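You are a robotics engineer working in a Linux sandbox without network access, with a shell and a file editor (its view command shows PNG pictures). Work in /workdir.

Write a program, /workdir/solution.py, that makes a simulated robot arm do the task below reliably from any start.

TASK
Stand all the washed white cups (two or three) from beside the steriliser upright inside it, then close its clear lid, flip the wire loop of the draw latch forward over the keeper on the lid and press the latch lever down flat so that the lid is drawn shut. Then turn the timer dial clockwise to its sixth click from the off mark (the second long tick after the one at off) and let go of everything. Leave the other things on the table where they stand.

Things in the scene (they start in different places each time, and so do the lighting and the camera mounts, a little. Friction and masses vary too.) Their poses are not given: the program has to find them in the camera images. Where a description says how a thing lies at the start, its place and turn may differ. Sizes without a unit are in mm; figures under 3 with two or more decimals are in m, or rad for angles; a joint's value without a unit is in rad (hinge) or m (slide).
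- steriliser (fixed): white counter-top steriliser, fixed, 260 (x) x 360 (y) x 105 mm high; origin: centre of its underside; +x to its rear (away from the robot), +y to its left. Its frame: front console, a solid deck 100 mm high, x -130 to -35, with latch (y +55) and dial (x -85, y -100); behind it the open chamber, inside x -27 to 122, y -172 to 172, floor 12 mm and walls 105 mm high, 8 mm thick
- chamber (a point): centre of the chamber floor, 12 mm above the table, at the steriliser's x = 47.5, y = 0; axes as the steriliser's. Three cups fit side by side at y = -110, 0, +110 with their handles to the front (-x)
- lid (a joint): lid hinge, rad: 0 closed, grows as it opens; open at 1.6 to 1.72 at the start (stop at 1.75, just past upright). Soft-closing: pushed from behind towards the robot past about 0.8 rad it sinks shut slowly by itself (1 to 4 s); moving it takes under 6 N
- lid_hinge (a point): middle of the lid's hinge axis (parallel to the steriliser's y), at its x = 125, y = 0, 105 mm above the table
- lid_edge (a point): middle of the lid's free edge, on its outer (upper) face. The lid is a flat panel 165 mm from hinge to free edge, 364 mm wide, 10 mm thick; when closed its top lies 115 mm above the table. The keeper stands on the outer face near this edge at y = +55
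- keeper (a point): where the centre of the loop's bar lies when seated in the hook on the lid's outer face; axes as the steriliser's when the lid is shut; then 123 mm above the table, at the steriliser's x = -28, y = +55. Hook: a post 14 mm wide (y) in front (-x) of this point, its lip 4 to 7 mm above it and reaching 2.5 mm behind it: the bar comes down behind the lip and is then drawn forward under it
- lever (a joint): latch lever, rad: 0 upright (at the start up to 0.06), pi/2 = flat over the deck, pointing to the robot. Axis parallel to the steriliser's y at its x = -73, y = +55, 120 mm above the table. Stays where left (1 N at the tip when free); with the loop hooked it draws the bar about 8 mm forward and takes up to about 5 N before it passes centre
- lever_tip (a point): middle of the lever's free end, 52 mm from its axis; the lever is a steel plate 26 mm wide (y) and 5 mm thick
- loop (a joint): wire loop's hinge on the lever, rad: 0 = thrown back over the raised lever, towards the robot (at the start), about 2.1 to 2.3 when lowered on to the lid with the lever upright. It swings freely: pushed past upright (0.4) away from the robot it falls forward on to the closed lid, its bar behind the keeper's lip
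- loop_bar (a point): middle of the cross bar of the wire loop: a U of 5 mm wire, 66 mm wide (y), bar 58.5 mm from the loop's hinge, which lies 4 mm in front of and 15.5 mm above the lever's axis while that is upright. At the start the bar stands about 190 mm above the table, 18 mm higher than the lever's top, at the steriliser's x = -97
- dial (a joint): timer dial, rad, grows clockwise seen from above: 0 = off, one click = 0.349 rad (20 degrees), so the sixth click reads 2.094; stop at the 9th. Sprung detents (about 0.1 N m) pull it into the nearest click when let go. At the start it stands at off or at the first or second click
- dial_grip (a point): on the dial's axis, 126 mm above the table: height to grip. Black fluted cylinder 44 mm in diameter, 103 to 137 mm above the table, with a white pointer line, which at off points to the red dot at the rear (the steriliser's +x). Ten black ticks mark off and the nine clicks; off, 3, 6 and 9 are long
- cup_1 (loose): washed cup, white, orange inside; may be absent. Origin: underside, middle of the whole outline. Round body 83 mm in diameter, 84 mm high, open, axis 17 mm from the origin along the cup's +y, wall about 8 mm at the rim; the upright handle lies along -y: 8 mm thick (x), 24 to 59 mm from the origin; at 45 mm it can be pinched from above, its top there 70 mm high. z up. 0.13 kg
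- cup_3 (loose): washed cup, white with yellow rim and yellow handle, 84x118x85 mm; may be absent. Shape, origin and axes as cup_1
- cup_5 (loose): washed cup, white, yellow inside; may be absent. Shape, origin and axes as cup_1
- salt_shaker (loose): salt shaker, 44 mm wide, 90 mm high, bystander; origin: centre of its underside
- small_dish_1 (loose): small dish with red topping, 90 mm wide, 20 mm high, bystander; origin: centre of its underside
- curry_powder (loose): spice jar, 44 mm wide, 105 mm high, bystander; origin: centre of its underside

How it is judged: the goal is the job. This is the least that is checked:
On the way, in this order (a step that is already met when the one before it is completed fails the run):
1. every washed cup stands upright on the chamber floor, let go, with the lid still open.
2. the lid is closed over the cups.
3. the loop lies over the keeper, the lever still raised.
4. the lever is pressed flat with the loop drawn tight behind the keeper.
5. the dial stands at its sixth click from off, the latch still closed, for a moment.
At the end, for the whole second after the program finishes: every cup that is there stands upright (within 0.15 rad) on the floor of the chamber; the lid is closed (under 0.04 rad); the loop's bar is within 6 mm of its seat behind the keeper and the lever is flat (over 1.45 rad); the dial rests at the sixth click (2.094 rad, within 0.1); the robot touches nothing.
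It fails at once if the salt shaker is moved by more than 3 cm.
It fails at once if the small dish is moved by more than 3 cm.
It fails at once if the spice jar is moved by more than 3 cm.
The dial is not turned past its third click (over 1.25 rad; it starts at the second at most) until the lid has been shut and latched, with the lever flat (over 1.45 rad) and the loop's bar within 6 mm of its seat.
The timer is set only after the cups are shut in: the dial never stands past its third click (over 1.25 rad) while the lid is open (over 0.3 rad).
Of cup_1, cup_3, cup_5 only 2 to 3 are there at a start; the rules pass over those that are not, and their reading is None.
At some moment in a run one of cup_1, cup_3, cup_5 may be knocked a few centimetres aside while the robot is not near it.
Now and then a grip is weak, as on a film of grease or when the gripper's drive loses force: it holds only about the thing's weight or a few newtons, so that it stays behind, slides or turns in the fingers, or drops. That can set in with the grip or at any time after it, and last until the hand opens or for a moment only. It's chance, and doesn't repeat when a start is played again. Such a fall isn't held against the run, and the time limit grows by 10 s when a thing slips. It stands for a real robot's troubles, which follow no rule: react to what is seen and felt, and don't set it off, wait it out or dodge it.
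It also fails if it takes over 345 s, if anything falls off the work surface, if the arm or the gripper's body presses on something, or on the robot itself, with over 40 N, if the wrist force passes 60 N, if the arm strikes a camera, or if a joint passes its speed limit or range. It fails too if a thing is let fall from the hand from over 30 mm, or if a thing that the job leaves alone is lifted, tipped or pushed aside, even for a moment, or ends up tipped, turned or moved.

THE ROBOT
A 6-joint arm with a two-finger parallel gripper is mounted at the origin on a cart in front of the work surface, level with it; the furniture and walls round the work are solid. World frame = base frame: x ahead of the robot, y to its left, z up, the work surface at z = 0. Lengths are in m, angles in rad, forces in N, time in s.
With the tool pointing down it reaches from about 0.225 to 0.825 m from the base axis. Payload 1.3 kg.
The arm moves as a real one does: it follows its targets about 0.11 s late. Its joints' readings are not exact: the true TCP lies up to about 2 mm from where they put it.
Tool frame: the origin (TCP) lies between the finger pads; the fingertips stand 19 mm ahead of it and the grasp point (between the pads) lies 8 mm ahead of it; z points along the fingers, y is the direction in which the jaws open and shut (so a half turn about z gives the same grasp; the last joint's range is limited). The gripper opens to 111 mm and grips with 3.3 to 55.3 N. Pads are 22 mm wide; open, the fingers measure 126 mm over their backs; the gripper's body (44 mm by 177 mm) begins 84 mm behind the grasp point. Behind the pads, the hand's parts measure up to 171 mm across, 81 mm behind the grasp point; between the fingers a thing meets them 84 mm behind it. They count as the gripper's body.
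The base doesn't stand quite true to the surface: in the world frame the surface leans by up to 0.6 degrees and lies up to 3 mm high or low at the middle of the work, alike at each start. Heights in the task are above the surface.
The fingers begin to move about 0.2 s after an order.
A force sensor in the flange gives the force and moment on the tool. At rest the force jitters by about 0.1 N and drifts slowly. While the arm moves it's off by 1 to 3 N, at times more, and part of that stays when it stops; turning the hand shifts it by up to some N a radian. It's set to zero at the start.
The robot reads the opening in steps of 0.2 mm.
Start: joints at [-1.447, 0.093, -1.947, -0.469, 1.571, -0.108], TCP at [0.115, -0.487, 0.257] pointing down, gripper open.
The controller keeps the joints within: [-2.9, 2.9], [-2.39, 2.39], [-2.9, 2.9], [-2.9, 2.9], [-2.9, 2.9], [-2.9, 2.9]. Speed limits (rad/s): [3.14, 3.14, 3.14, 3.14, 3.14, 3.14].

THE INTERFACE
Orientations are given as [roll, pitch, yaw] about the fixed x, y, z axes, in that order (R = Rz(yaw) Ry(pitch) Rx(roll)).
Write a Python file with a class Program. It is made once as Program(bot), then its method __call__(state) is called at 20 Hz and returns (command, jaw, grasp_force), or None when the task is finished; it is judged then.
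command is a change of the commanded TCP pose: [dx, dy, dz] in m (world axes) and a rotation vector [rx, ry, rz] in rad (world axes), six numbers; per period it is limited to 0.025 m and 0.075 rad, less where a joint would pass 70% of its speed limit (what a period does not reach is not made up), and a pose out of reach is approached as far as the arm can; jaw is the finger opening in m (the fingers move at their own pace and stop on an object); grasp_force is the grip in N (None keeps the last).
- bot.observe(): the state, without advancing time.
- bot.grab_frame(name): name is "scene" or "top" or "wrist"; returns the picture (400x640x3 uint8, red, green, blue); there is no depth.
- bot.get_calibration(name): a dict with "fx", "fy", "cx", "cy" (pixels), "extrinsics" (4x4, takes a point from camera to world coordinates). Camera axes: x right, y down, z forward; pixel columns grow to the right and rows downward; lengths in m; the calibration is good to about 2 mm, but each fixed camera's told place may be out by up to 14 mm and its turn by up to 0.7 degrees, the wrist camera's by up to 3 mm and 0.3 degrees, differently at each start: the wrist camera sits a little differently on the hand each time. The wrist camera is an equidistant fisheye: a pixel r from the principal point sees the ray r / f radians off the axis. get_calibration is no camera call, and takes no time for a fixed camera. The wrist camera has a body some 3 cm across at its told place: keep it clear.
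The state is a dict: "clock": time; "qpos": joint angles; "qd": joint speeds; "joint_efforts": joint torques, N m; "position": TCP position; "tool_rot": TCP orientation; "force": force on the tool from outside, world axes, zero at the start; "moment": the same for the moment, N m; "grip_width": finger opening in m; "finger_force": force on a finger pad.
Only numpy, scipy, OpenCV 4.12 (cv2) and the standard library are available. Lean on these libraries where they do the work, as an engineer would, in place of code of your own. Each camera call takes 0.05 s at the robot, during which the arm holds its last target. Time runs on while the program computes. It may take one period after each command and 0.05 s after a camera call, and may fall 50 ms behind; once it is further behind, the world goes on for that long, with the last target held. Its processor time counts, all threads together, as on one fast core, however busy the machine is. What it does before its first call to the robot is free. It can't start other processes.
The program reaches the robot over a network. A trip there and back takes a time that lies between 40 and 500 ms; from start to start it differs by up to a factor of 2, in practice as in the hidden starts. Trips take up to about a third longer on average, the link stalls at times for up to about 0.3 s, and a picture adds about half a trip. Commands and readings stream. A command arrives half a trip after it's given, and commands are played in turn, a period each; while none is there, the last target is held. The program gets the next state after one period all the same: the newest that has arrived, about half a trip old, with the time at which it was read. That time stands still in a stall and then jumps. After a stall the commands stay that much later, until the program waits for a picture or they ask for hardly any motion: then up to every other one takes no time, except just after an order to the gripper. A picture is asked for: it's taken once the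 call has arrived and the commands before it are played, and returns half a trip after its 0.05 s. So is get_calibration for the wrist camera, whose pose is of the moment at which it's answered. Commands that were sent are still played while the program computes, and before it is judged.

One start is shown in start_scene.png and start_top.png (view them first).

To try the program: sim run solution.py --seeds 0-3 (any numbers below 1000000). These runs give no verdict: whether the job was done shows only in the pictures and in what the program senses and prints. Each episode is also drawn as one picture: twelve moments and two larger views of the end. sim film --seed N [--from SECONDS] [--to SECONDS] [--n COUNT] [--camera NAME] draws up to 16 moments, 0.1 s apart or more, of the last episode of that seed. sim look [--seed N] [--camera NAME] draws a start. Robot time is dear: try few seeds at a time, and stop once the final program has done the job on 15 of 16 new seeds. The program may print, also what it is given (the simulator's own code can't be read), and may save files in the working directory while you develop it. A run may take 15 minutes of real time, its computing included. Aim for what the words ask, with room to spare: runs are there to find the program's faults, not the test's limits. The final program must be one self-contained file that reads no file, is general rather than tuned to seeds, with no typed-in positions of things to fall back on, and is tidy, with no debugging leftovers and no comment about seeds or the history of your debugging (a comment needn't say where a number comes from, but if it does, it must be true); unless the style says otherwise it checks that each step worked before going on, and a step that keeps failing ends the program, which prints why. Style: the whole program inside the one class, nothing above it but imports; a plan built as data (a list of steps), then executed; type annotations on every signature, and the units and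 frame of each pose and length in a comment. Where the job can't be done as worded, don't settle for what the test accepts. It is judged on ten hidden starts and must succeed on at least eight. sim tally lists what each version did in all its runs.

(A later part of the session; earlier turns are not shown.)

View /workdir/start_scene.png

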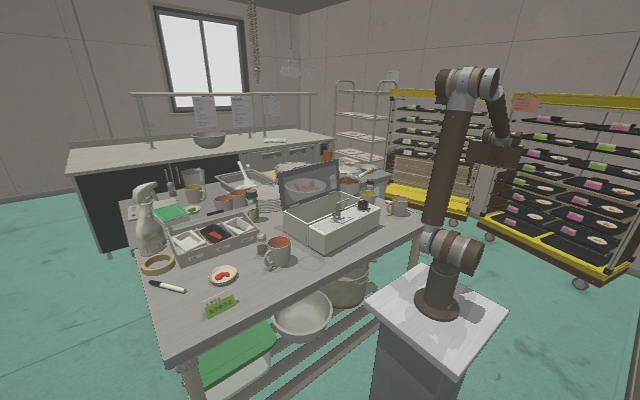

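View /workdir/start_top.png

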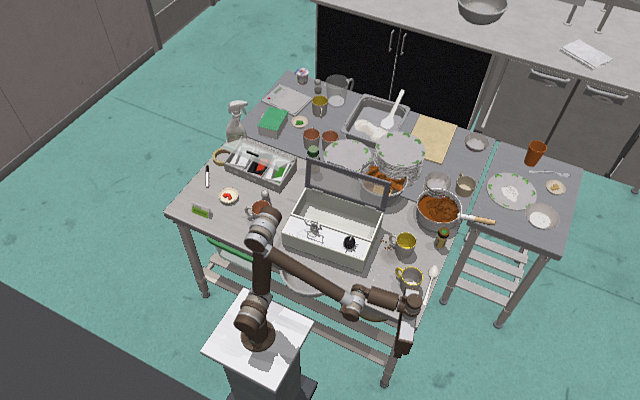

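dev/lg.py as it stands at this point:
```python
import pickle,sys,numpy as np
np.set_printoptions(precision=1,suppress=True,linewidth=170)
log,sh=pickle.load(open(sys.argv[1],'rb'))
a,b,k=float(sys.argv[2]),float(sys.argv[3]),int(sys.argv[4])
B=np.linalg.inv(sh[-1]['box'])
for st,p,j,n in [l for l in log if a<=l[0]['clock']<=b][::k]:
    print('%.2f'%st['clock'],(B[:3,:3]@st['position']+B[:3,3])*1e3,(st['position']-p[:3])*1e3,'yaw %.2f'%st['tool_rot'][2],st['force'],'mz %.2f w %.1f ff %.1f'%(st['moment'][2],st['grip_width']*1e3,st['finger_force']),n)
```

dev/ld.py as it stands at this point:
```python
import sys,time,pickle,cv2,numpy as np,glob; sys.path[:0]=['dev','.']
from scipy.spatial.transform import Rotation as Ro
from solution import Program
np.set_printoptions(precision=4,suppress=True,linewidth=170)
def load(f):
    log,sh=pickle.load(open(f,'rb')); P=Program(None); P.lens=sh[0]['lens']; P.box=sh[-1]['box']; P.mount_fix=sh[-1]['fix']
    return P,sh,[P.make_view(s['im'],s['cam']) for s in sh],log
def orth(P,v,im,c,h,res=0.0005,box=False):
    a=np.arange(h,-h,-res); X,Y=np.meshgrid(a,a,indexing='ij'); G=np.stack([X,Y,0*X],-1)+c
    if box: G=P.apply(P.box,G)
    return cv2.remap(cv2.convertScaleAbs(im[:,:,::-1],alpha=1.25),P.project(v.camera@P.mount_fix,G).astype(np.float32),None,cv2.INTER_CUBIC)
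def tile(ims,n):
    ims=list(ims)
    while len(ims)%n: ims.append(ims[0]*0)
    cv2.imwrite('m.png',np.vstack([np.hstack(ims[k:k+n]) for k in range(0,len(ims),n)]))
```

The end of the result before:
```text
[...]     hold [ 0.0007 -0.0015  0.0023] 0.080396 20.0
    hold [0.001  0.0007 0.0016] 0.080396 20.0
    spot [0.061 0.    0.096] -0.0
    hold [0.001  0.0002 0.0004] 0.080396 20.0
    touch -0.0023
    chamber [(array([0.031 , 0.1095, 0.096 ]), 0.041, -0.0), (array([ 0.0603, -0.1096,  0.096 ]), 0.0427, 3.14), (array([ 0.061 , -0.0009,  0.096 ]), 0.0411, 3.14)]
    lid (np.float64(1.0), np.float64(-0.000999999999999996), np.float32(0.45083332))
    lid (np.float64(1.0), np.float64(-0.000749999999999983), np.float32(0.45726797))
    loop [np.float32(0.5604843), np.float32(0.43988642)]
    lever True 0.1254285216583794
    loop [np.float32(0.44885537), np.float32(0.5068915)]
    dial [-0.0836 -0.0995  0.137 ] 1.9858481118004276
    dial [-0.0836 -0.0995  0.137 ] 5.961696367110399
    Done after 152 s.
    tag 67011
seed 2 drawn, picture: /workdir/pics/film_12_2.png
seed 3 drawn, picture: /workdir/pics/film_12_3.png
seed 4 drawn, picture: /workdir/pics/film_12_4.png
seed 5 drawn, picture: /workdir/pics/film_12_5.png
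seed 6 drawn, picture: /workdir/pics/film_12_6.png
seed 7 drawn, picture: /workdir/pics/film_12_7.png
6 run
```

```bash
cd /workdir; python3 dev/lg.py d/b_23705.pkl 32 47 4 | cut -c1-150; echo; python3 dev/lg.py d/b_50040.pkl 34 46 5| cut -c1-150; echo;  python3 dev/lg.py d/b_81131.pkl 80 100 4| cut -c1-150
```

```text
32.23 [-188.2  284.4   78.7] [-0.1 -0.1 -2. ] yaw 1.50 [-3.   1.6 -1.1] mz 0.01 w 80.4 ff 19.8 load/place/carry/move
32.42 [-188.1  284.4   78.8] [ -0.1  -0.1 -29.6] yaw 1.50 [-2.9  1.7 -1.2] mz 0.02 w 80.4 ff 19.8 load/place/carry/move
32.62 [-188.8  283.8   87. ] [ -0.9  -0.6 -61. ] yaw 1.50 [-3.2  1.2 -2. ] mz 0.01 w 80.4 ff 19.8 load/place/carry/move
32.82 [-188.5  284.   115.3] [ -1.2  -0.2 -71.5] yaw 1.50 [-3.1  2.2 -1.5] mz 0.01 w 80.4 ff 19.8 load/place/carry/move
33.01 [-187.9  284.3  153.5] [-14.7   4.7 -51.4] yaw 1.50 [-2.4  1.4 -1.3] mz -0.01 w 80.4 ff 19.8 load/place/carry/move
33.22 [-186.2  284.9  192.5] [-38.8  13.7 -12.6] yaw 1.49 [-2.4  1.5 -1.2] mz 0.04 w 80.4 ff 19.8 load/place/carry/move
33.42 [-168.6  280.1  207.2] [-47.7  15.3   2.2] yaw 1.35 [-3.7  1.4 -0.9] mz 0.02 w 80.4 ff 19.8 load/place/carry/move
33.61 [-144.8  275.2  209.4] [-50.3  16.2   4.5] yaw 1.17 [-2.5  1.9 -0.9] mz -0.01 w 80.4 ff 19.8 load/place/carry/move
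33.82 [-117.2  269.7  209.4] [-49.2  16.    4.7] yaw 0.96 [-3.   2.2 -0.9] mz -0.01 w 80.4 ff 19.8 load/place/carry/move
34.02 [-89.6 264.2 209.2] [-48.2  15.7   4.8] yaw 0.75 [-2.3  2.2 -1.5] mz -0.01 w 80.4 ff 19.8 load/place/carry/move
34.23 [-62.4 259.4 210.2] [-47.5  16.3   6. ] yaw 0.56 [-0.8  2.6 -0.9] mz -0.01 w 80.4 ff 19.8 load/place/carry/move
34.42 [-36.1 254.3 209.9] [-47.5  16.7   5.9] yaw 0.36 [-2.   2.4 -0. ] mz -0.02 w 80.4 ff 19.8 load/place/carry/move
34.59 [-15.3 251.9 209.7] [-41.4  31.8   5.8] yaw 0.19 [-2.   3.3 -0.9] mz -0.03 w 80.4 ff 19.8 load/place/carry/move
34.79 [  6.2 253.5 215.7] [-16.  69.  12.] yaw 0.00 [-17.5   0.3  16. ] mz -0.13 w 80.4 ff 20.4 load/place/carry/move
35.02 [ 25.7 245.4 227.6] [ 7.3 97.7 24.1] yaw -0.09 [-11.3   8.3  16.6] mz 0.60 w 80.6 ff 20.1 load/place/carry/move
35.22 [ 30.2 189.3 210.8] [ 9.4 75.   7.2] yaw -0.13 [ 0.2 -1.2 -5.2] mz -0.08 w 80.4 ff 20.0 load/place/carry/move
35.42 [ 31.7 144.2 206.6] [ 6.2 35.7  3. ] yaw -0.13 [-1.3  2.3 -0.4] mz -0.04 w 80.4 ff 19.9 load/place/set_down/see_held/look/settle
35.62 [ 32.6 110.3 205.5] [2.9 2.  1.9] yaw -0.14 [-0.8  2.2 -1.1] mz -0.03 w 80.4 ff 19.9 load/place/set_down/see_held/look/settle
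35.83 [ 29.9 109.1 204.1] [0.2 1.1 0.5] yaw -0.12 [ 0.1  1.1 -0.4] mz -0.02 w 80.4 ff 19.9 load/place/set_down/see_held/look/settle
36.02 [ 30.5 107.  203.7] [ 0.4 -1.1  0.2] yaw -0.13 [-0.5  1.9 -0.6] mz -0.02 w 80.4 ff 19.9 load/place/set_down/see_held/look/settle
36.23 [ 30.8 105.6 203.6] [ 0.7 -2.5  0.1] yaw -0.13 [-0.5  1.5 -1. ] mz -0.04 w 80.4 ff 19.9 load/place/set_down/see_held/look/settle
36.42 [ 30.1 107.4 203.6] [ 0.1 -0.6  0. ] yaw -0.12 [-0.9  1.6 -0.9] mz -0.03 w 80.4 ff 19.9 load/place/set_down/feel/settle
36.93 [ 29.7 108.2 203.6] [-0.3  0.3  0.7] yaw -0.12 [-0.7  1.6 -0.9] mz -0.02 w 80.4 ff 19.9 load/place/set_down/feel/move
37.13 [ 29.7 108.3 203.6] [-2.2  1.3 10. ] yaw -0.12 [-0.4  1.7 -0.8] mz -0.02 w 80.4 ff 19.9 load/place/set_down/feel/move
37.31 [ 30.4 108.5 204.5] [-2.   1.7 24.6] yaw -0.12 [-0.7  2.  -0.7] mz -0.01 w 80.4 ff 19.9 load/place/set_down/feel/move
37.52 [ 31.3 109.2 190.5] [-0.9  2.2 24.3] yaw -0.12 [-0.9  2.1 -0.5] mz -0.02 w 80.4 ff 19.9 load/place/set_down/feel/move
37.59 [ 31.7 108.6 185.2] [-0.6  1.6 32.8] yaw -0.12 [-0.1  1.1 -0.3] mz -0.02 w 80.4 ff 19.9 load/place/set_down/feel/move
37.92 [ 32.4 107.1 170. ] [ 0.   0.  31.4] yaw -0.12 [-0.8  1.7 -0.3] mz -0.01 w 80.4 ff 19.9 load/place/set_down/feel/move
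38.13 [ 32.1 106.9 158.2] [-0.2 -0.1 33.3] yaw -0.12 [-0.3  2.  -1.3] mz -0.01 w 80.4 ff 19.9 load/place/set_down/feel/move
38.32 [ 32.1 107.  145.6] [-0.1 -0.1 34.5] yaw -0.12 [-1.3  1.9 -0.4] mz -0.02 w 80.4 ff 19.9 load/place/set_down/feel/move
38.53 [ 32.  107.  130.8] [-0.  -0.1 33.5] yaw -0.12 [-0.5  2.2 -1. ] mz -0.01 w 80.4 ff 19.9 load/place/set_down/feel/move
38.72 [ 32.  107.  118.2] [ 0.  -0.1 34.5] yaw -0.12 [-1.2  1.8 -0.9] mz -0.02 w 80.4 ff 19.9 load/place/set_down/feel/move
38.92 [ 31.9 107.  103.9] [ 0.  -0.1 27.1] yaw -0.12 [-0.5  1.2 -0.9] mz -0.01 w 80.4 ff 19.9 load/place/set_down/feel/move
39.13 [ 31.8 107.   89.6] [ 0.  -0.1 12.9] yaw -0.12 [ 0.1  2.  -0.8] mz -0.03 w 80.4 ff 19.9 load/place/set_down/feel/settle
39.33 [ 31.4 106.9  78.4] [-0.3 -0.2  1.7] yaw -0.12 [-0.5  1.2 -1.3] mz -0.01 w 80.4 ff 19.9 load/place/set_down/feel/settle
39.53 [ 32.2 107.1  77.9] [0.6 0.  1.2] yaw -0.12 [-0.6  1.6  1.1] mz -0.01 w 80.4 ff 19.9 load/place/set_down/feel/settle
39.73 [ 32.3 107.2  77.8] [0.7 0.  1.5] yaw -0.12 [-0.9  1.4  1.9] mz -0.01 w 80.4 ff 19.9 load/place/set_down/probe
39.93 [ 32.4 107.2  77.8] [0.7 0.  2.3] yaw -0.12 [-1.1  1.6  2.3] mz -0.02 w 80.4 ff 19.9 load/place/set_down/probe
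40.10 [ 32.8 107.2  77.7] [ 1.2 -0.   2.1] yaw -0.12 [-1.5  1.7  5.3] mz -0.01 w 80.4 ff 19.9 load/place/set_down/probe/move
40.33 [ 33.  107.2  77.6] [ 1.4 -0.   0.3] yaw -0.12 [-1.2  1.6  5.9] mz -0.03 w 80.4 ff 19.9 load/place/set_down/probe/move
40.52 [ 33.  107.2  77.6] [ 1.4 -0.  -0. ] yaw -0.12 [-1.2  1.4  5.8] mz -0.03 w 80.4 ff 19.9 load/place/set_down/release/set_jaw
40.73 [ 33.  107.2  77.6] [ 1.3 -0.  -0. ] yaw -0.12 [-1.4  1.6  6.2] mz -0.02 w 80.4 ff 19.9 load/place/set_down/release/set_jaw
40.91 [ 31.8 107.4  76. ] [ 0.2  0.3 -1.7] yaw -0.12 [0.6 2.8 0.9] mz 0.02 w 83.0 ff 0.0 load/place/set_down/release/set_jaw
41.12 [ 29.6 106.6  73.7] [-2.1 -0.2 -6.7] yaw -0.12 [-0.7  1.9 -0.2] mz -0.00 w 90.9 ff 0.0 load/place/set_down/release/move
41.33 [ 30.3 106.9  74.7] [ -1.4  -0.  -21.5] yaw -0.12 [0.2 2.2 0.9] mz -0.00 w 90.9 ff 0.0 load/place/set_down/release/move
41.52 [ 29.2 106.4  81.1] [ -2.5  -0.3 -33.6] yaw -0.12 [ 0.1  0.8 -0.3] mz -0.01 w 90.9 ff 0.0 load/place/set_down/release/move
41.73 [ 29.8 106.5 100.1] [ -2.1  -0.4 -32.1] yaw -0.12 [-1.   2.   0.6] mz -0.03 w 90.9 ff 0.0 load/place/set_down/release/move
41.92 [ 31.2 106.8 119.2] [ -0.8  -0.1 -18.5] yaw -0.12 [-0.2  2.4  0.5] mz -0.03 w 90.9 ff 0.0 load/place/set_down/release/move
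42.09 [ 32.  107.  133.9] [ -0.   -0.  -18.8] yaw -0.12 [-0.8  2.1  0.7] mz -0.01 w 90.9 ff 0.0 load/place/travel/move
42.33 [ 31.3 106.7 138.2] [ -0.9  -0.2 -61.8] yaw -0.12 [-0.4  1.6  0.1] mz -0.01 w 90.9 ff 0.0 load/place/travel/move
42.53 [ 31.5 106.7 167.1] [ -0.8  -0.2 -82.8] yaw -0.12 [-0.3  2.3 -0.1] mz -0.02 w 90.9 ff 0.0 load/place/travel/move
42.73 [ 32.5 106.9 215. ] [ -0.1  -0.  -84.6] yaw -0.12 [-1.4  2.2 -0.7] mz -0.03 w 90.9 ff 0.0 load/place/travel/move
42.92 [ 32.7 106.9 264.9] [ 10.9  13.2 -67.3] yaw -0.12 [0.4 1.6 0.1] mz -0.02 w 90.9 ff 0.0 load/place/travel/move
43.13 [ 31.3 105.2 314.6] [ 39.6  48.5 -19.5] yaw -0.12 [-0.   2.2  2. ] mz -0.01 w 90.9 ff 0.0 load/place/travel/move
43.32 [ 17.1  82.8 334.7] [53.1 64.3  0.4] yaw -0.12 [-0.6  2.6 -0.2] mz -0.02 w 90.9 ff 0.0 load/place/travel/move
43.52 [ -8.1  40.  340. ] [32.4 36.3  5.5] yaw -0.12 [0.1 2.5 1. ] mz -0.01 w 90.9 ff 0.0 load/place/travel/move
43.72 [-27.9   3.5 340.7] [8.4 2.5 6.1] yaw -0.13 [-0.7  2.6  1.5] mz -0.01 w 90.9 ff 0.0 load/place/look/settle
43.80 [-31.4  -3.5 340.2] [ 4.1 -4.   5.6] yaw -0.13 [0.2 2.  0.2] mz -0.01 w 90.9 ff 0.0 load/place/look/settle
44.12 [-36.1   1.2 336.1] [-0.   1.2  1.4] yaw -0.12 [0.1 1.3 0.2] mz 0.00 w 90.9 ff 0.0 load/place/look/settle
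44.33 [-36.2   0.6 335.6] [-0.2  0.6  1. ] yaw -0.12 [-0.2  2.   0. ] mz -0.02 w 90.9 ff 0.0 load/place/look/settle
45.32 [-36.1  -0.4 335.4] [-0.8  6.7  0.8] yaw -0.12 [-0.3  2.   0.3] mz -0.01 w 90.9 ff 0.0 load/inspect/travel/move
45.49 [-36.1  -0.5 335.4] [-3.9 48.7  0.8] yaw -0.12 [-0.4  2.1  0. ] mz -0.01 w 90.9 ff 0.0 load/inspect/travel/move
45.71 [-31.4 -22.6 335.4] [-5.7 75.5  0.8] yaw -0.12 [-0.1  2.   0.7] mz 0.00 w 106.5 ff 0.0 load/inspect/travel/move
45.91 [-25.6 -56.2 333.2] [-7.7 90.6 -1.4] yaw -0.11 [-1.3  1.4 -0.1] mz -0.02 w 110.9 ff 0.0 load/inspect/travel/move
46.11 [ -18.2 -109.6  329.3] [-10.5  85.9  -5.3] yaw -0.11 [-1.1  1.5  0.4] mz 0.00 w 111.1 ff 0.0 load/inspect/travel/move
46.31 [  -8.8 -157.4  329.3] [-10.7  86.5  -5.2] yaw -0.10 [-0.5  2.  -1. ] mz 0.00 w 111.1 ff 0.0 load/inspect/travel/move
46.52 [   1.  -207.6  329.2] [-10.8  84.7  -5.2] yaw -0.09 [-1.2  1.5 -0.1] mz -0.01 w 111.1 ff 0.0 load/inspect/travel/move
46.72 [  10.4 -255.7  329. ] [-11.   85.   -5.3] yaw -0.08 [-0.9  1.4 -0.2] mz -0.02 w 111.1 ff 0.0 load/inspect/travel/move
46.92 [  19.9 -304.   328.8] [-11.2  84.7  -5.5] yaw -0.07 [ 0.2  1.5 -0.5] mz -0.01 w 111.1 ff 0.0 load/inspect/travel/move

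34.08 [ 11.2 254.6 212.2] [-15.9  48.5   8.4] yaw 0.11 [-18.   -4.6   7.5] mz 0.32 w 80.4 ff 20.2 load/place/carry/move
34.35 [ 18.3 255.9 219.1] [-5.5 98.9 15.2] yaw -0.01 [-23.    2.4  15.3] mz 1.01 w 80.6 ff 20.1 load/place/carry/move
34.60 [ 32.1 183.3 206.4] [ 6.7 69.3  2.7] yaw -0.08 [-2.3 -4.8 -6. ] mz 0.10 w 80.6 ff 19.9 load/place/carry/move
34.83 [ 31.3 142.4 207.1] [ 3.7 34.3  3.4] yaw -0.06 [-2.1 -3.8 -3.2] mz 0.10 w 80.6 ff 19.9 load/place/set_down/see_held/look/settle
35.09 [ 31.2 108.5 205.3] [1.6 0.5 1.6] yaw -0.07 [-3.5 -2.6 -3. ] mz 0.13 w 80.6 ff 19.9 load/place/set_down/see_held/look/settle
35.35 [ 28.9 111.2 204.2] [-0.5  3.3  0.5] yaw -0.06 [-3.  -2.8 -2.2] mz 0.12 w 80.6 ff 19.9 load/place/set_down/see_held/look/settle
35.59 [ 28.9 110.2 203.9] [-0.6  2.3  0.3] yaw -0.06 [-3.2 -2.7 -2.1] mz 0.12 w 80.6 ff 19.9 load/place/set_down/see_held/look/settle
35.85 [ 29.4 108.5 203.9] [-0.2  0.5  0.2] yaw -0.06 [-2.8 -2.7 -2.3] mz 0.12 w 80.6 ff 19.9 load/place/set_down/feel/settle
36.38 [ 29.6 107.7 203.9] [-0.1 -0.4  2.2] yaw -0.06 [-3.  -2.7 -2.2] mz 0.12 w 80.6 ff 19.9 load/place/set_down/feel/move
36.63 [ 29.7 107.7 204. ] [ 0.1 -1.1 17.4] yaw -0.06 [-3.1 -2.6 -2.6] mz 0.12 w 80.6 ff 19.9 load/place/set_down/feel/move
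36.87 [ 29.8 107.8 195.5] [ 0.3 -1.1 26. ] yaw -0.06 [-3.3 -2.7 -2.5] mz 0.12 w 80.6 ff 19.9 load/place/set_down/feel/move
37.13 [ 29.6 107.6 174.5] [ 0.2 -1.2 22. ] yaw -0.06 [-3.2 -3.  -2.7] mz 0.11 w 80.6 ff 19.9 load/place/set_down/feel/move
37.19 [ 29.7 107.7 170.3] [ 0.2 -1.2 34.9] yaw -0.06 [-3.2 -3.  -1.7] mz 0.11 w 80.6 ff 19.9 load/place/set_down/feel/move
37.63 [ 30.1 108.7 154.1] [ 0.8 -0.3 35.8] yaw -0.06 [-3.3 -3.  -1.3] mz 0.11 w 80.6 ff 19.9 load/place/set_down/feel/move
37.85 [ 29.2 108.8 138.5] [-0.  -0.1 37.3] yaw -0.06 [-3.2 -2.9 -2. ] mz 0.12 w 80.6 ff 19.9 load/place/set_down/feel/move
38.13 [ 29.1 108.8 119.2] [-0.1 -0.1 34.8] yaw -0.06 [-3.4 -3.1 -1.7] mz 0.13 w 80.6 ff 19.9 load/place/set_down/feel/move
38.37 [ 29.  108.8 103.3] [-0.  -0.1 25.9] yaw -0.06 [-2.8 -3.  -2.4] mz 0.12 w 80.6 ff 19.9 load/place/set_down/feel/move
38.63 [ 28.8 108.8  85.2] [-0.1 -0.1  7.8] yaw -0.06 [-3.1 -3.1 -2.3] mz 0.12 w 80.6 ff 19.9 load/place/set_down/feel/settle
38.88 [ 28.8 108.8  77.6] [-0.1 -0.1  0.2] yaw -0.06 [-3.  -3.2 -2. ] mz 0.12 w 80.6 ff 19.9 load/place/set_down/feel/settle
39.13 [ 28.9 108.9  77.6] [ 0.  -0.1  0.7] yaw -0.06 [-3.  -2.9 -2.1] mz 0.13 w 80.6 ff 19.9 load/place/set_down/probe
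39.38 [ 28.9 108.8  77.6] [ 0.  -0.1  2.3] yaw -0.06 [-3.2 -3.  -2.3] mz 0.13 w 80.6 ff 19.9 load/place/set_down/probe
39.62 [ 29.4 108.9  76.5] [0.5 0.  2.3] yaw -0.06 [-3.3 -2.8 -0.8] mz 0.13 w 80.6 ff 19.9 load/place/set_down/probe
39.88 [ 30.1 109.1  76.2] [1.2 0.1 1.3] yaw -0.06 [-4.1 -2.6  2.2] mz 0.12 w 80.6 ff 19.9 load/place/set_down/probe/move
40.12 [ 29.9 109.   76.1] [ 1.   0.1 -0.2] yaw -0.06 [-4.2 -2.9  3.8] mz 0.13 w 80.6 ff 19.9 load/place/set_down/release/set_jaw
40.38 [ 29.7 109.   75.9] [ 0.8  0.1 -0.4] yaw -0.06 [-4.8 -2.8  6.2] mz 0.13 w 80.4 ff 19.9 load/place/set_down/release/set_jaw
40.60 [ 26.1 108.1  71.5] [-2.9 -0.6 -4.9] yaw -0.06 [-3.9 -3.3 -2.4] mz 0.11 w 88.5 ff 0.0 load/place/set_down/release/set_jaw
40.88 [ 26.2 108.3  71.6] [ -2.7  -0.5 -14.2] yaw -0.06 [-3.3 -3.2 -1.7] mz 0.12 w 90.9 ff 0.0 load/place/set_down/release/move
41.10 [ 26.4 108.4  75.9] [ -2.5  -0.4 -32.7] yaw -0.06 [-3.1 -2.4 -0.6] mz 0.12 w 90.9 ff 0.0 load/place/set_down/release/move
41.38 [ 27.2 108.5 101.4] [ -1.8  -0.3 -29.4] yaw -0.06 [-3.3 -2.9 -0.3] mz 0.16 w 90.9 ff 0.0 load/place/set_down/release/move
41.62 [ 28.6 108.7 124.9] [ -0.5  -0.1 -11.9] yaw -0.06 [-3.5 -3.1 -0.7] mz 0.11 w 90.9 ff 0.0 load/place/travel/move
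41.88 [ 28.9 108.8 136.2] [ -0.3  -0.1 -36.5] yaw -0.06 [-3.4 -2.7 -0.8] mz 0.12 w 90.9 ff 0.0 load/place/travel/move
42.13 [ 28.2 108.7 157.6] [ -1.1  -0.1 -75.6] yaw -0.06 [-4.2 -3.6 -1.5] mz 0.13 w 90.9 ff 0.0 load/place/travel/move
42.39 [ 29.4 108.8 219.6] [ -0.3  -0.  -74.2] yaw -0.06 [-2.4 -2.6 -2.1] mz 0.14 w 90.9 ff 0.0 load/place/travel/move
42.64 [ 29.4 108.7 280.1] [ 11.1  16.4 -54.2] yaw -0.06 [-2.9 -2.9 -0.8] mz 0.13 w 90.9 ff 0.0 load/place/travel/move
42.88 [ 23.5 102.  329.3] [38.5 58.6 -6.4] yaw -0.06 [-2.5 -1.9 -0.4] mz 0.14 w 90.9 ff 0.0 load/place/travel/move
43.13 [ -1.6  56.6 341.1] [37.1 52.5  5.4] yaw -0.06 [-3.4 -2.7  0.6] mz 0.14 w 90.9 ff 0.0 load/place/travel/move
43.38 [-28.6   7.  341.8] [8.5 6.6 5.9] yaw -0.07 [-1.9 -3.2 -0.9] mz 0.13 w 90.9 ff 0.0 load/place/look/settle
43.62 [-36.    1.4 338.4] [0.7 1.5 2.5] yaw -0.06 [-1.9 -3.4 -0.2] mz 0.11 w 90.9 ff 0.0 load/place/look/settle
43.87 [-36.9   2.3 337.2] [-0.1  2.5  1.2] yaw -0.06 [-1.9 -2.9  0.3] mz 0.14 w 90.9 ff 0.0 load/place/look/settle
44.10 [-36.9   0.4 336.8] [-0.1  1.1  0.9] yaw -0.06 [-1.9 -3.   0. ] mz 0.13 w 90.9 ff 0.0 load/inspect/travel/move
45.14 [-36.9  -0.6 336.7] [ 6.7 36.2  0.8] yaw -0.06 [-1.8 -2.9  0.4] mz 0.12 w 90.9 ff 0.0 load/inspect/travel/move
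45.40 [-39.8 -28.9 331.9] [13.6 69.1 -4.1] yaw -0.05 [-0.6 -2.4  0.5] mz 0.13 w 108.3 ff 0.0 load/inspect/travel/move
45.65 [-47.1 -88.  332. ] [14.3 71.5 -4. ] yaw -0.03 [-1.4 -3.4  0.2] mz 0.13 w 110.9 ff 0.0 load/inspect/travel/move
45.90 [ -55.3 -147.9  332. ] [14.  73.1 -4. ] yaw -0.02 [-1.  -2.9  1. ] mz 0.12 w 111.1 ff 0.0 load/inspect/travel/move

80.25 [  50.1 -327.4  139. ] [0.2 0.2 0.2] yaw -1.61 [ 0.2 -0.5 -0.5] mz 0.00 w 99.0 ff 0.0 load/pick/feel/settle
80.47 [  50.1 -327.4  138.9] [0.2 0.2 1.6] yaw -1.61 [ 0.4 -0.7 -0.4] mz -0.01 w 99.0 ff 0.0 load/pick/feel/move
80.67 [  50.1 -327.4  139. ] [ 0.3 -0.   9.9] yaw -1.61 [-0.  -0.5 -0.2] mz 0.00 w 99.0 ff 0.0 load/pick/feel/move
80.83 [  50.  -327.4  135.1] [ 0.2 -0.2 15.7] yaw -1.61 [-0.1 -0.3 -0.2] mz 0.02 w 99.0 ff 0.0 load/pick/feel/move
81.08 [  49.7 -327.2  124.2] [-0.1 -0.1 14.5] yaw -1.61 [-0.1 -0.4  0.6] mz 0.01 w 99.0 ff 0.0 load/pick/feel/move
81.26 [  49.6 -327.2  115.5] [-0.1 -0.1 15.4] yaw -1.61 [ 0.2 -0.7  0.5] mz -0.01 w 99.0 ff 0.0 load/pick/feel/move
81.47 [  49.6 -327.3  105.1] [-0.1 -0.1 14.7] yaw -1.61 [-0.1  0.1 -0.2] mz -0.01 w 99.0 ff 0.0 load/pick/feel/move
81.67 [  49.5 -327.3   95.8] [-0.1 -0.1 15.1] yaw -1.61 [ 0.5 -0.3 -0.1] mz -0.00 w 99.0 ff 0.0 load/pick/feel/move
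81.85 [  49.5 -327.3   87. ] [-0.1 -0.1 15.9] yaw -1.61 [ 0.2 -0.3 -0.5] mz 0.02 w 99.0 ff 0.0 load/pick/feel/move
82.06 [  49.4 -327.4   76.9] [-0.1 -0.1 12.6] yaw -1.61 [ 0.4 -0.2 -0.2] mz -0.01 w 99.0 ff 0.0 load/pick/feel/move
82.27 [  49.2 -327.3   67.2] [-0.2 -0.1  3.4] yaw -1.61 [ 0.2 -0.6  0. ] mz 0.01 w 99.0 ff 0.0 load/pick/feel/settle
82.47 [  49.3 -327.4   63.9] [-0.1 -0.1  0.1] yaw -1.61 [ 0.4 -0.3  0.1] mz -0.00 w 99.0 ff 0.0 load/pick/feel/settle
82.67 [  49.3 -327.4   63.9] [-0.1 -0.1  0.2] yaw -1.61 [ 0.2 -0.3 -0. ] mz 0.01 w 99.0 ff 0.0 load/pick/set_jaw
82.86 [  49.4 -327.4   63.9] [-0.  -0.2  0.2] yaw -1.61 [ 0.4 -0.4  0. ] mz -0.01 w 99.0 ff 0.0 load/pick/set_jaw
83.07 [  49.4 -327.4   64. ] [-0.  -0.1  0.3] yaw -1.61 [0.1 0.3 0.9] mz 0.01 w 80.6 ff 20.0 load/pick/set_jaw
83.17 [  49.5 -327.3   64. ] [ 0.1 -0.1  0.2] yaw -1.60 [ 0.8 -0.4 -0.5] mz 0.00 w 80.6 ff 20.0 load/pick/set_jaw
83.47 [  49.4 -327.4   64. ] [ 0.1 -0.1 -1.2] yaw -1.60 [ 0.6 -0.5 -0.3] mz 0.01 w 80.8 ff 11.5 load/pick/move
83.67 [  49.5 -327.3   64. ] [ 0.1 -0.1 -9.7] yaw -1.60 [ 0.4 -0.4 -0.5] mz 0.02 w 80.8 ff 11.5 load/pick/move
83.87 [  48.4 -326.8   63.5] [ -1.    0.5 -15.2] yaw -1.60 [ 0.9 -0.5  0.1] mz 0.04 w 80.8 ff 11.5 load/pick/move
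83.89 [  47.8 -326.4   63.4] [ -1.6   0.8 -15.4] yaw -1.60 [ 0.4 -0.7 -0.9] mz -0.00 w 80.8 ff 11.5 load/pick/see_held/look/settle
84.25 [  47.4 -326.    74.6] [-2.1  1.2 -4.2] yaw -1.61 [ 0.1 -0.  -2. ] mz -0.00 w 80.8 ff 11.5 load/pick/see_held/look/settle
84.47 [  48.6 -326.8   77.6] [-0.9  0.4 -1.1] yaw -1.61 [ 0.7 -0.  -1.7] mz 0.01 w 80.8 ff 11.5 load/pick/see_held/look/settle
84.96 [  49.3 -327.3   78.7] [-0.2 -0.1 -5.7] yaw -1.61 [ 0.2 -0.2 -1.6] mz -0.01 w 80.8 ff 11.5 load/place/carry/move
85.20 [  49.  -327.1   79.4] [ -0.4   0.1 -38.6] yaw -1.61 [ 0.2 -0.4 -2.3] mz -0.00 w 80.8 ff 11.5 load/place/carry/move
85.39 [  48.9 -327.    99.2] [ -0.7   0.2 -58.1] yaw -1.61 [ 0.4  0.5 -2.7] mz 0.00 w 80.8 ff 11.5 load/place/carry/move
85.60 [  50.1 -327.6  140.2] [  0.5  -1.2 -53.5] yaw -1.61 [ 0.1 -0.4 -1.7] mz 0.01 w 80.8 ff 11.5 load/place/carry/move
85.79 [  50.  -327.4  176.7] [  2.2  -8.8 -27.3] yaw -1.60 [ 0.1 -0.1 -2.7] mz 0.00 w 80.8 ff 11.5 load/place/carry/move
85.99 [  50.3 -325.5  205.2] [  4.9 -17.4   1.2] yaw -1.54 [ 0.  -1.3 -1.1] mz 0.03 w 80.8 ff 11.5 load/place/carry/move
86.19 [  48.8 -315.9  209.1] [  5.8 -18.3   5.2] yaw -1.35 [ 0.3  1.3 -1.8] mz -0.01 w 80.8 ff 11.5 load/place/carry/move
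86.38 [  46.6 -306.   209.2] [  6.  -18.8   5.2] yaw -1.16 [ 0.9 -0.3 -1.9] mz -0.00 w 80.8 ff 11.5 load/place/carry/move
86.59 [  44.4 -294.6  209.2] [  6.2 -18.    5.3] yaw -0.95 [-0.5  0.1 -2.4] mz 0.01 w 80.8 ff 11.5 load/place/carry/move
86.78 [  43.3 -287.1  209.3] [  7.5 -21.    5.3] yaw -0.83 [-0.2 -0.5 -1.1] mz -0.00 w 80.8 ff 11.5 load/place/carry/move
86.97 [  41.8 -275.8  209.3] [  8.4 -20.1   5.4] yaw -0.64 [-0.   0.2 -1.6] mz -0.00 w 80.8 ff 11.5 load/place/carry/move
87.18 [  39.3 -264.7  209.3] [  8.3 -19.5   5.4] yaw -0.43 [-0.9  0.2 -1. ] mz -0.01 w 80.8 ff 11.5 load/place/carry/move
87.38 [  36.2 -256.8  210.1] [  6.3 -16.8   6.1] yaw -0.23 [-1.5 -0.6 -1.1] mz -0.02 w 80.8 ff 11.5 load/place/carry/move
87.58 [  34.1 -247.1  210.2] [ 4.  -7.3  6.2] yaw -0.05 [-1.9 -0.2 -1.4] mz 0.02 w 80.8 ff 11.5 load/place/see_held/look/settle
87.79 [  33.1 -241.6  209.8] [ 2.9 -1.8  5.9] yaw 0.04 [-1.3  0.3 -1.6] mz 0.01 w 80.8 ff 11.5 load/place/see_held/look/settle
87.97 [  31.3 -240.4  207.1] [ 1.  -0.6  3.2] yaw 0.04 [-1.7  0.1 -1.6] mz -0.01 w 80.8 ff 11.5 load/place/see_held/look/settle
88.19 [  30.4 -240.3  206.1] [ 0.1 -0.6  2.1] yaw 0.03 [-1.7  0.3 -1.8] mz 0.00 w 80.8 ff 11.5 load/place/see_held/look/settle
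88.35 [  30.1 -240.2  205.8] [-0.1 -0.5  1.9] yaw 0.03 [-1.5  0.4 -1.9] mz 0.00 w 80.8 ff 11.5 load/place/see_held/look/settle
88.58 [  30.1 -240.1  205.7] [-0.2 -0.4  1.7] yaw 0.03 [-1.6  0.4 -1.6] mz -0.01 w 80.8 ff 11.5 load/place/see_held/look/settle
88.78 [  30.1 -240.   205.6] [-0.2 -0.3  1.7] yaw 0.03 [-1.4  0.1 -1.8] mz -0.01 w 80.8 ff 11.5 load/place/see_held/look/settle
88.99 [  30.2 -240.   205.5] [-0.1 -0.3  1.5] yaw 0.03 [-1.3  0.1 -1.5] mz 0.01 w 80.8 ff 11.5 load/place/see_held/look/settle
89.63 [  30.1 -240.   204. ] [-0.3 -2.2  0. ] yaw 0.03 [-1.4  0.  -1.6] mz -0.01 w 80.8 ff 11.5 load/place/carry/move
89.83 [  30.1 -239.9  204. ] [ -2.9 -29.1   0. ] yaw 0.02 [-1.6  0.2 -1.7] mz 0.01 w 80.8 ff 11.5 load/place/carry/move
90.03 [  29.6 -230.6  198.8] [ -7.4 -58.2  -5.2] yaw 0.02 [-2.3 -1.2 -1.4] mz -0.02 w 80.8 ff 11.5 load/place/carry/move
90.24 [  36.  -191.4  200.5] [ -5.7 -57.4  -3.4] yaw 0.02 [-2.  -0.1 -1.1] mz -0.00 w 80.8 ff 11.5 load/place/carry/move
90.40 [  39.8 -160.3  200.7] [ -6.4 -64.7  -3.1] yaw 0.02 [-1.7 -0.7 -1.5] mz -0.00 w 80.8 ff 11.5 load/place/carry/move
90.64 [  45.5 -113.7  200.8] [ -5.6 -56.5  -2.9] yaw 0.03 [-1.3 -0.6 -1. ] mz -0.00 w 80.8 ff 11.5 load/place/carry/move
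90.83 [ 50.  -76.9 200.8] [ -5.8 -57.7  -2.8] yaw 0.03 [-2.1  0.6 -1.1] mz 0.00 w 80.8 ff 11.5 load/place/carry/move
91.04 [ 54.7 -37.8 200.7] [ -3.9 -37.7  -2.8] yaw 0.03 [-0.9 -1.3 -2.2] mz -0.01 w 80.8 ff 11.5 load/place/carry/move
91.22 [ 58.   -3.3 201.1] [-1.6 -3.5 -2.4] yaw 0.03 [-0.8 -0.3 -2. ] mz -0.01 w 80.8 ff 11.5 load/place/set_down/see_held/look/settle
91.43 [ 58.3   0.8 201.3] [-1.4  0.6 -2.2] yaw 0.02 [-1.8  0.8 -1.5] mz 0.01 w 80.8 ff 20.0 load/place/set_down/see_held/look/settle
91.47 [ 58.3  -0.  201.4] [-1.4 -0.2 -2. ] yaw 0.02 [-1.5  0.4 -1.4] mz 0.00 w 80.8 ff 20.0 load/place/set_down/see_held/look/settle
91.83 [ 58.2  -1.1 201.3] [-1.4 -1.3 -2.1] yaw 0.02 [-1.2  0.3 -1.6] mz -0.00 w 80.8 ff 20.0 load/place/set_down/see_held/look/settle
92.03 [ 59.1  -1.2 202.8] [-0.6 -1.3 -0.6] yaw 0.02 [-1.8  0.2 -1.5] mz -0.00 w 80.8 ff 20.0 load/place/set_down/see_held/look/settle
92.50 [ 59.6  -0.  203.7] [-0.1 -0.2  0.4] yaw 0.03 [-1.6  0.2 -1.9] mz -0.00 w 80.8 ff 20.0 load/place/set_down/feel/move
92.72 [ 59.7   0.1 203.8] [-1.5 -0.1  7.1] yaw 0.03 [-1.5  0.5 -2. ] mz 0.01 w 80.8 ff 20.0 load/place/set_down/feel/move
92.73 [ 59.7   0.1 203.7] [-2.5 -0.1 20.4] yaw 0.03 [-1.5  0.2 -1.9] mz -0.00 w 80.8 ff 20.0 load/place/set_down/feel/move
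93.13 [ 61.  -0. 205.] [-1.2 -0.2 35.4] yaw 0.03 [-2.2 -0.1 -1.4] mz 0.00 w 80.8 ff 20.0 load/place/set_down/feel/move
93.32 [ 64.6  -0.6 196.4] [ 2.4 -0.7 40.4] yaw 0.03 [-1.2  0.3 -1.7] mz 0.00 w 80.8 ff 20.0 load/place/set_down/feel/move
93.54 [ 63.1  -0.3 177.2] [ 1.1 -0.5 34.9] yaw 0.03 [-1.3  0.3 -1.6] mz -0.00 w 80.8 ff 20.0 load/place/set_down/feel/move
93.71 [ 62.4   0.2 164.8] [ 0.4  0.1 36. ] yaw 0.03 [-1.5 -0.  -1.2] mz 0.01 w 80.8 ff 20.0 load/place/set_down/feel/move
93.87 [ 62.1   0.2 153.7] [ 0.2  0.1 38.6] yaw 0.03 [-1.5  0.2 -1.8] mz -0.00 w 80.8 ff 20.0 load/place/set_down/feel/move
94.12 [ 61.9   0.2 135.9] [ 0.   0.2 34.4] yaw 0.03 [-1.6  0.6 -1.2] mz -0.00 w 80.8 ff 20.0 load/place/set_down/feel/move
94.30 [ 61.8   0.2 123.9] [ 0.   0.2 34.2] yaw 0.03 [-1.8 -0.1 -1.4] mz -0.00 w 80.8 ff 20.0 load/place/set_down/feel/move
94.53 [ 61.7   0.2 108.6] [ 0.   0.2 20.8] yaw 0.03 [-2.   0.4 -0.9] mz 0.01 w 80.8 ff 20.0 load/place/set_down/feel/settle
94.74 [61.5  0.2 94.1] [-0.1  0.2  6.3] yaw 0.03 [-1.5  0.2 -1.9] mz 0.00 w 80.8 ff 20.0 load/place/set_down/feel/settle
94.94 [61.4  0.2 88.1] [-0.1  0.2  0.2] yaw 0.03 [-2.  -0.1 -1.7] mz 0.01 w 80.8 ff 20.0 load/place/set_down/feel/settle
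95.13 [61.6  0.2 88.1] [0.1 0.2 0.2] yaw 0.03 [-2.1 -0.  -1.7] mz -0.01 w 80.8 ff 20.0 load/place/set_down/probe/settle
95.34 [61.6  0.2 88.1] [0.1 0.2 1.9] yaw 0.03 [-1.9  0.2 -1.5] mz 0.02 w 80.8 ff 20.0 load/place/set_down/probe
95.53 [61.6  0.1 87.2] [0.1 0.1 1.8] yaw 0.03 [-2.1  0.  -1.6] mz -0.02 w 80.8 ff 20.0 load/place/set_down/probe
95.73 [61.4  0.1 85.9] [-0.1  0.1  2. ] yaw 0.03 [-1.4  0.3 -1.5] mz 0.00 w 80.8 ff 20.0 load/place/set_down/probe
95.93 [62.   0.1 85.5] [0.4 0.1 2.1] yaw 0.03 [-2.   0.2  0.9] mz -0.00 w 80.8 ff 20.0 load/place/set_down/probe
96.12 [62.6  0.2 85.3] [1.  0.2 1.1] yaw 0.03 [-2.2  0.1  3. ] mz -0.01 w 80.8 ff 20.0 load/place/set_down/probe/move
96.33 [62.7  0.2 85.2] [ 1.1  0.2 -0.2] yaw 0.03 [-2.1  0.3  3.9] mz 0.00 w 80.8 ff 20.0 load/place/set_down/probe/move
96.53 [62.7  0.2 85.2] [ 1.1  0.2 -0.2] yaw 0.03 [-1.5 -0.2  5.2] mz 0.00 w 80.8 ff 19.9 load/place/set_down/release/set_jaw
96.74 [62.6  0.3 85.2] [ 1.1  0.3 -0.2] yaw 0.03 [-1.  -0.   5.6] mz -0.01 w 80.8 ff 19.9 load/place/set_down/release/set_jaw
96.92 [59.7  0.7 82.2] [-1.8  0.7 -3.4] yaw 0.03 [-1.2 -0.1  0.9] mz -0.00 w 90.5 ff 0.0 load/place/set_down/release/move
97.12 [58.9  0.8 80.8] [ -2.6   0.8 -14. ] yaw 0.03 [-2.  -0.  -1.5] mz 0.01 w 90.9 ff 0.0 load/place/set_down/release/move
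97.32 [59.   0.2 83.7] [ -2.6   0.1 -29.5] yaw 0.03 [-2.  -0.2 -1.1] mz 0.00 w 90.9 ff 0.0 load/place/set_down/release/move
97.53 [58.5  0.2 99.7] [ -3.1   0.1 -31.9] yaw 0.03 [-1.7  1.2 -0.2] mz -0.01 w 90.9 ff 0.0 load/place/set_down/release/move
97.73 [ 60.8  -0.1 121.4] [ -1.   -0.1 -23.2] yaw 0.03 [-1.   0.4 -0.5] mz -0.02 w 90.9 ff 0.0 load/place/set_down/release/move
97.92 [ 61.5  -0.1 138.1] [-0.3 -0.2 -9.8] yaw 0.03 [-0.8  0.5 -0.4] mz -0.01 w 90.9 ff 0.0 load/place/travel/move
98.13 [ 61.6  -0.2 145.3] [ -0.3  -0.3 -37.6] yaw 0.03 [-1.6  0.  -0.8] mz -0.01 w 90.9 ff 0.0 load/place/travel/move
98.33 [ 60.6   0.  157.7] [ -1.3  -0.1 -75.2] yaw 0.03 [-1.4 -0.2 -1.6] mz -0.01 w 90.9 ff 0.0 load/place/travel/move
98.53 [ 62.   -0.1 202. ] [ -0.2  -0.3 -80.9] yaw 0.03 [-2.1 -0.5 -1. ] mz -0.01 w 90.9 ff 0.0 load/place/travel/move
98.73 [ 62.2   0.  254.1] [  6.7  -0.1 -71.7] yaw 0.03 [-2.   0.  -0.7] mz -0.00 w 90.9 ff 0.0 load/place/travel/move
98.92 [ 61.8   0.2 301.5] [ 48.5   1.1 -31.8] yaw 0.03 [-1.4 -0.6 -0.4] mz -0.02 w 90.9 ff 0.0 load/place/travel/move
99.13 [ 39.2   0.8 332. ] [68.5  2.1 -1.4] yaw 0.02 [-0.1  0.5  0.2] mz -0.00 w 90.9 ff 0.0 load/place/travel/move
99.33 [ -2.9   0.5 339.6] [33.5  0.9  6. ] yaw 0.02 [-2.4  0.4  0.1] mz 0.00 w 90.9 ff 0.0 load/place/look/settle
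99.53 [-31.5   0.5 340. ] [5.  0.2 6.2] yaw 0.03 [-2.5  0.1  0.1] mz 0.00 w 90.9 ff 0.0 load/place/look/settle
99.73 [-35.8   0.5 336.2] [0.7 0.  2.4] yaw 0.03 [-1.5  0.2  0.1] mz 0.01 w 90.9 ff 0.0 load/place/look/settle
99.92 [-36.4   0.4 335.1] [ 0.1 -0.1  1.4] yaw 0.03 [-1.3 -0.   0.2] mz -0.01 w 90.9 ff 0.0 load/place/look/settle
```

```bash
cd /workdir; cat > dev/t6.py <<'E'
from ld import *
P,sh,V,log=load('d/b_23705.pkl'); print([(i,s['who']) for i,s in enumerate(sh)][:14])
o=[]
for i in (2,1,4,5,7,10):
  for z in (0.10,0.13,0.16,0.19):
    g=P.grid((.5,.8,.15,.6),z,0.001)[::-1,::-1]
    im=cv2.remap(cv2.convertScaleAbs(sh[i]['im'][:,:,::-1],alpha=1.3),P.project(V[i].camera@P.mount_fix,g).astype(np.float32),None,cv2.INTER_CUBIC)
    im[::50,::5]=(0,0,255); im[::5,::50]=(0,0,255); o.append(im)
tile(o,4)
E
python3 dev/t6.py; sim film --seed 2 --from 34 --to 35.2 --n 6 --camera scene
```

View /workdir/m.png

```text
[(0, 'scan'), (1, 'scan'), (2, 'scan'), (3, 'survey'), (4, 'survey'), (5, 'inspect'), (6, 'inspect'), (7, 'pick'), (8, 'see_held'), (9, 'see_held'), (10, 'place'), (11, 'inspect'), (12, 'inspect'), (13, 'pick')]
picture: /workdir/pics/part_1_2.png
```

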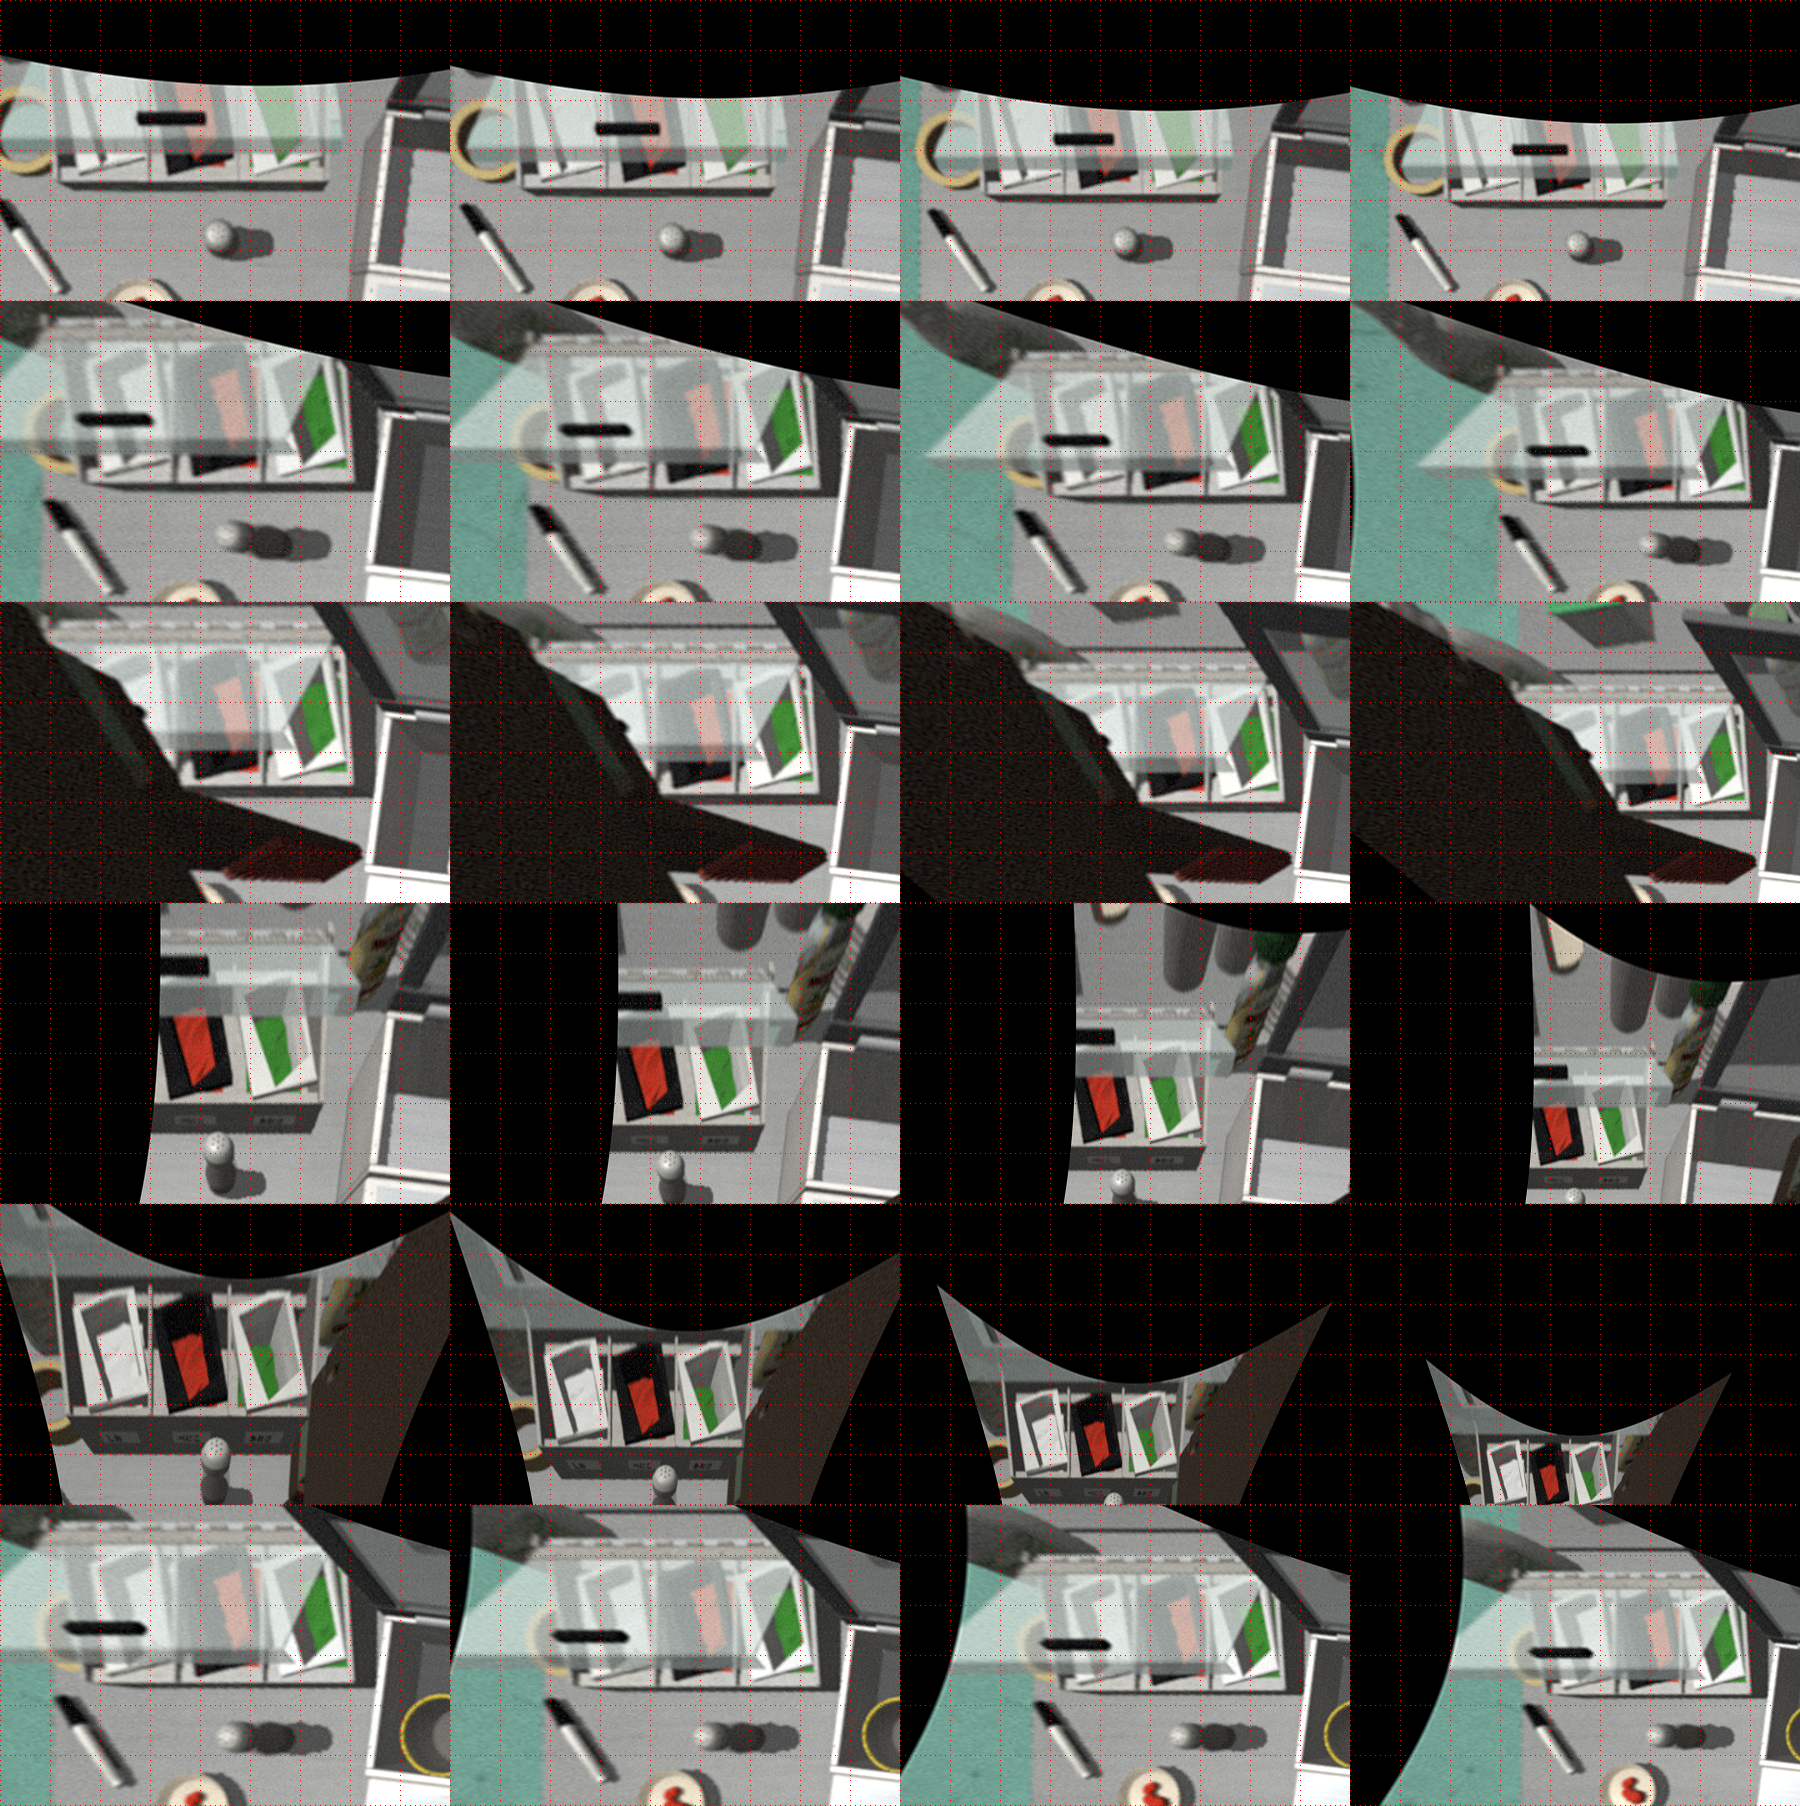

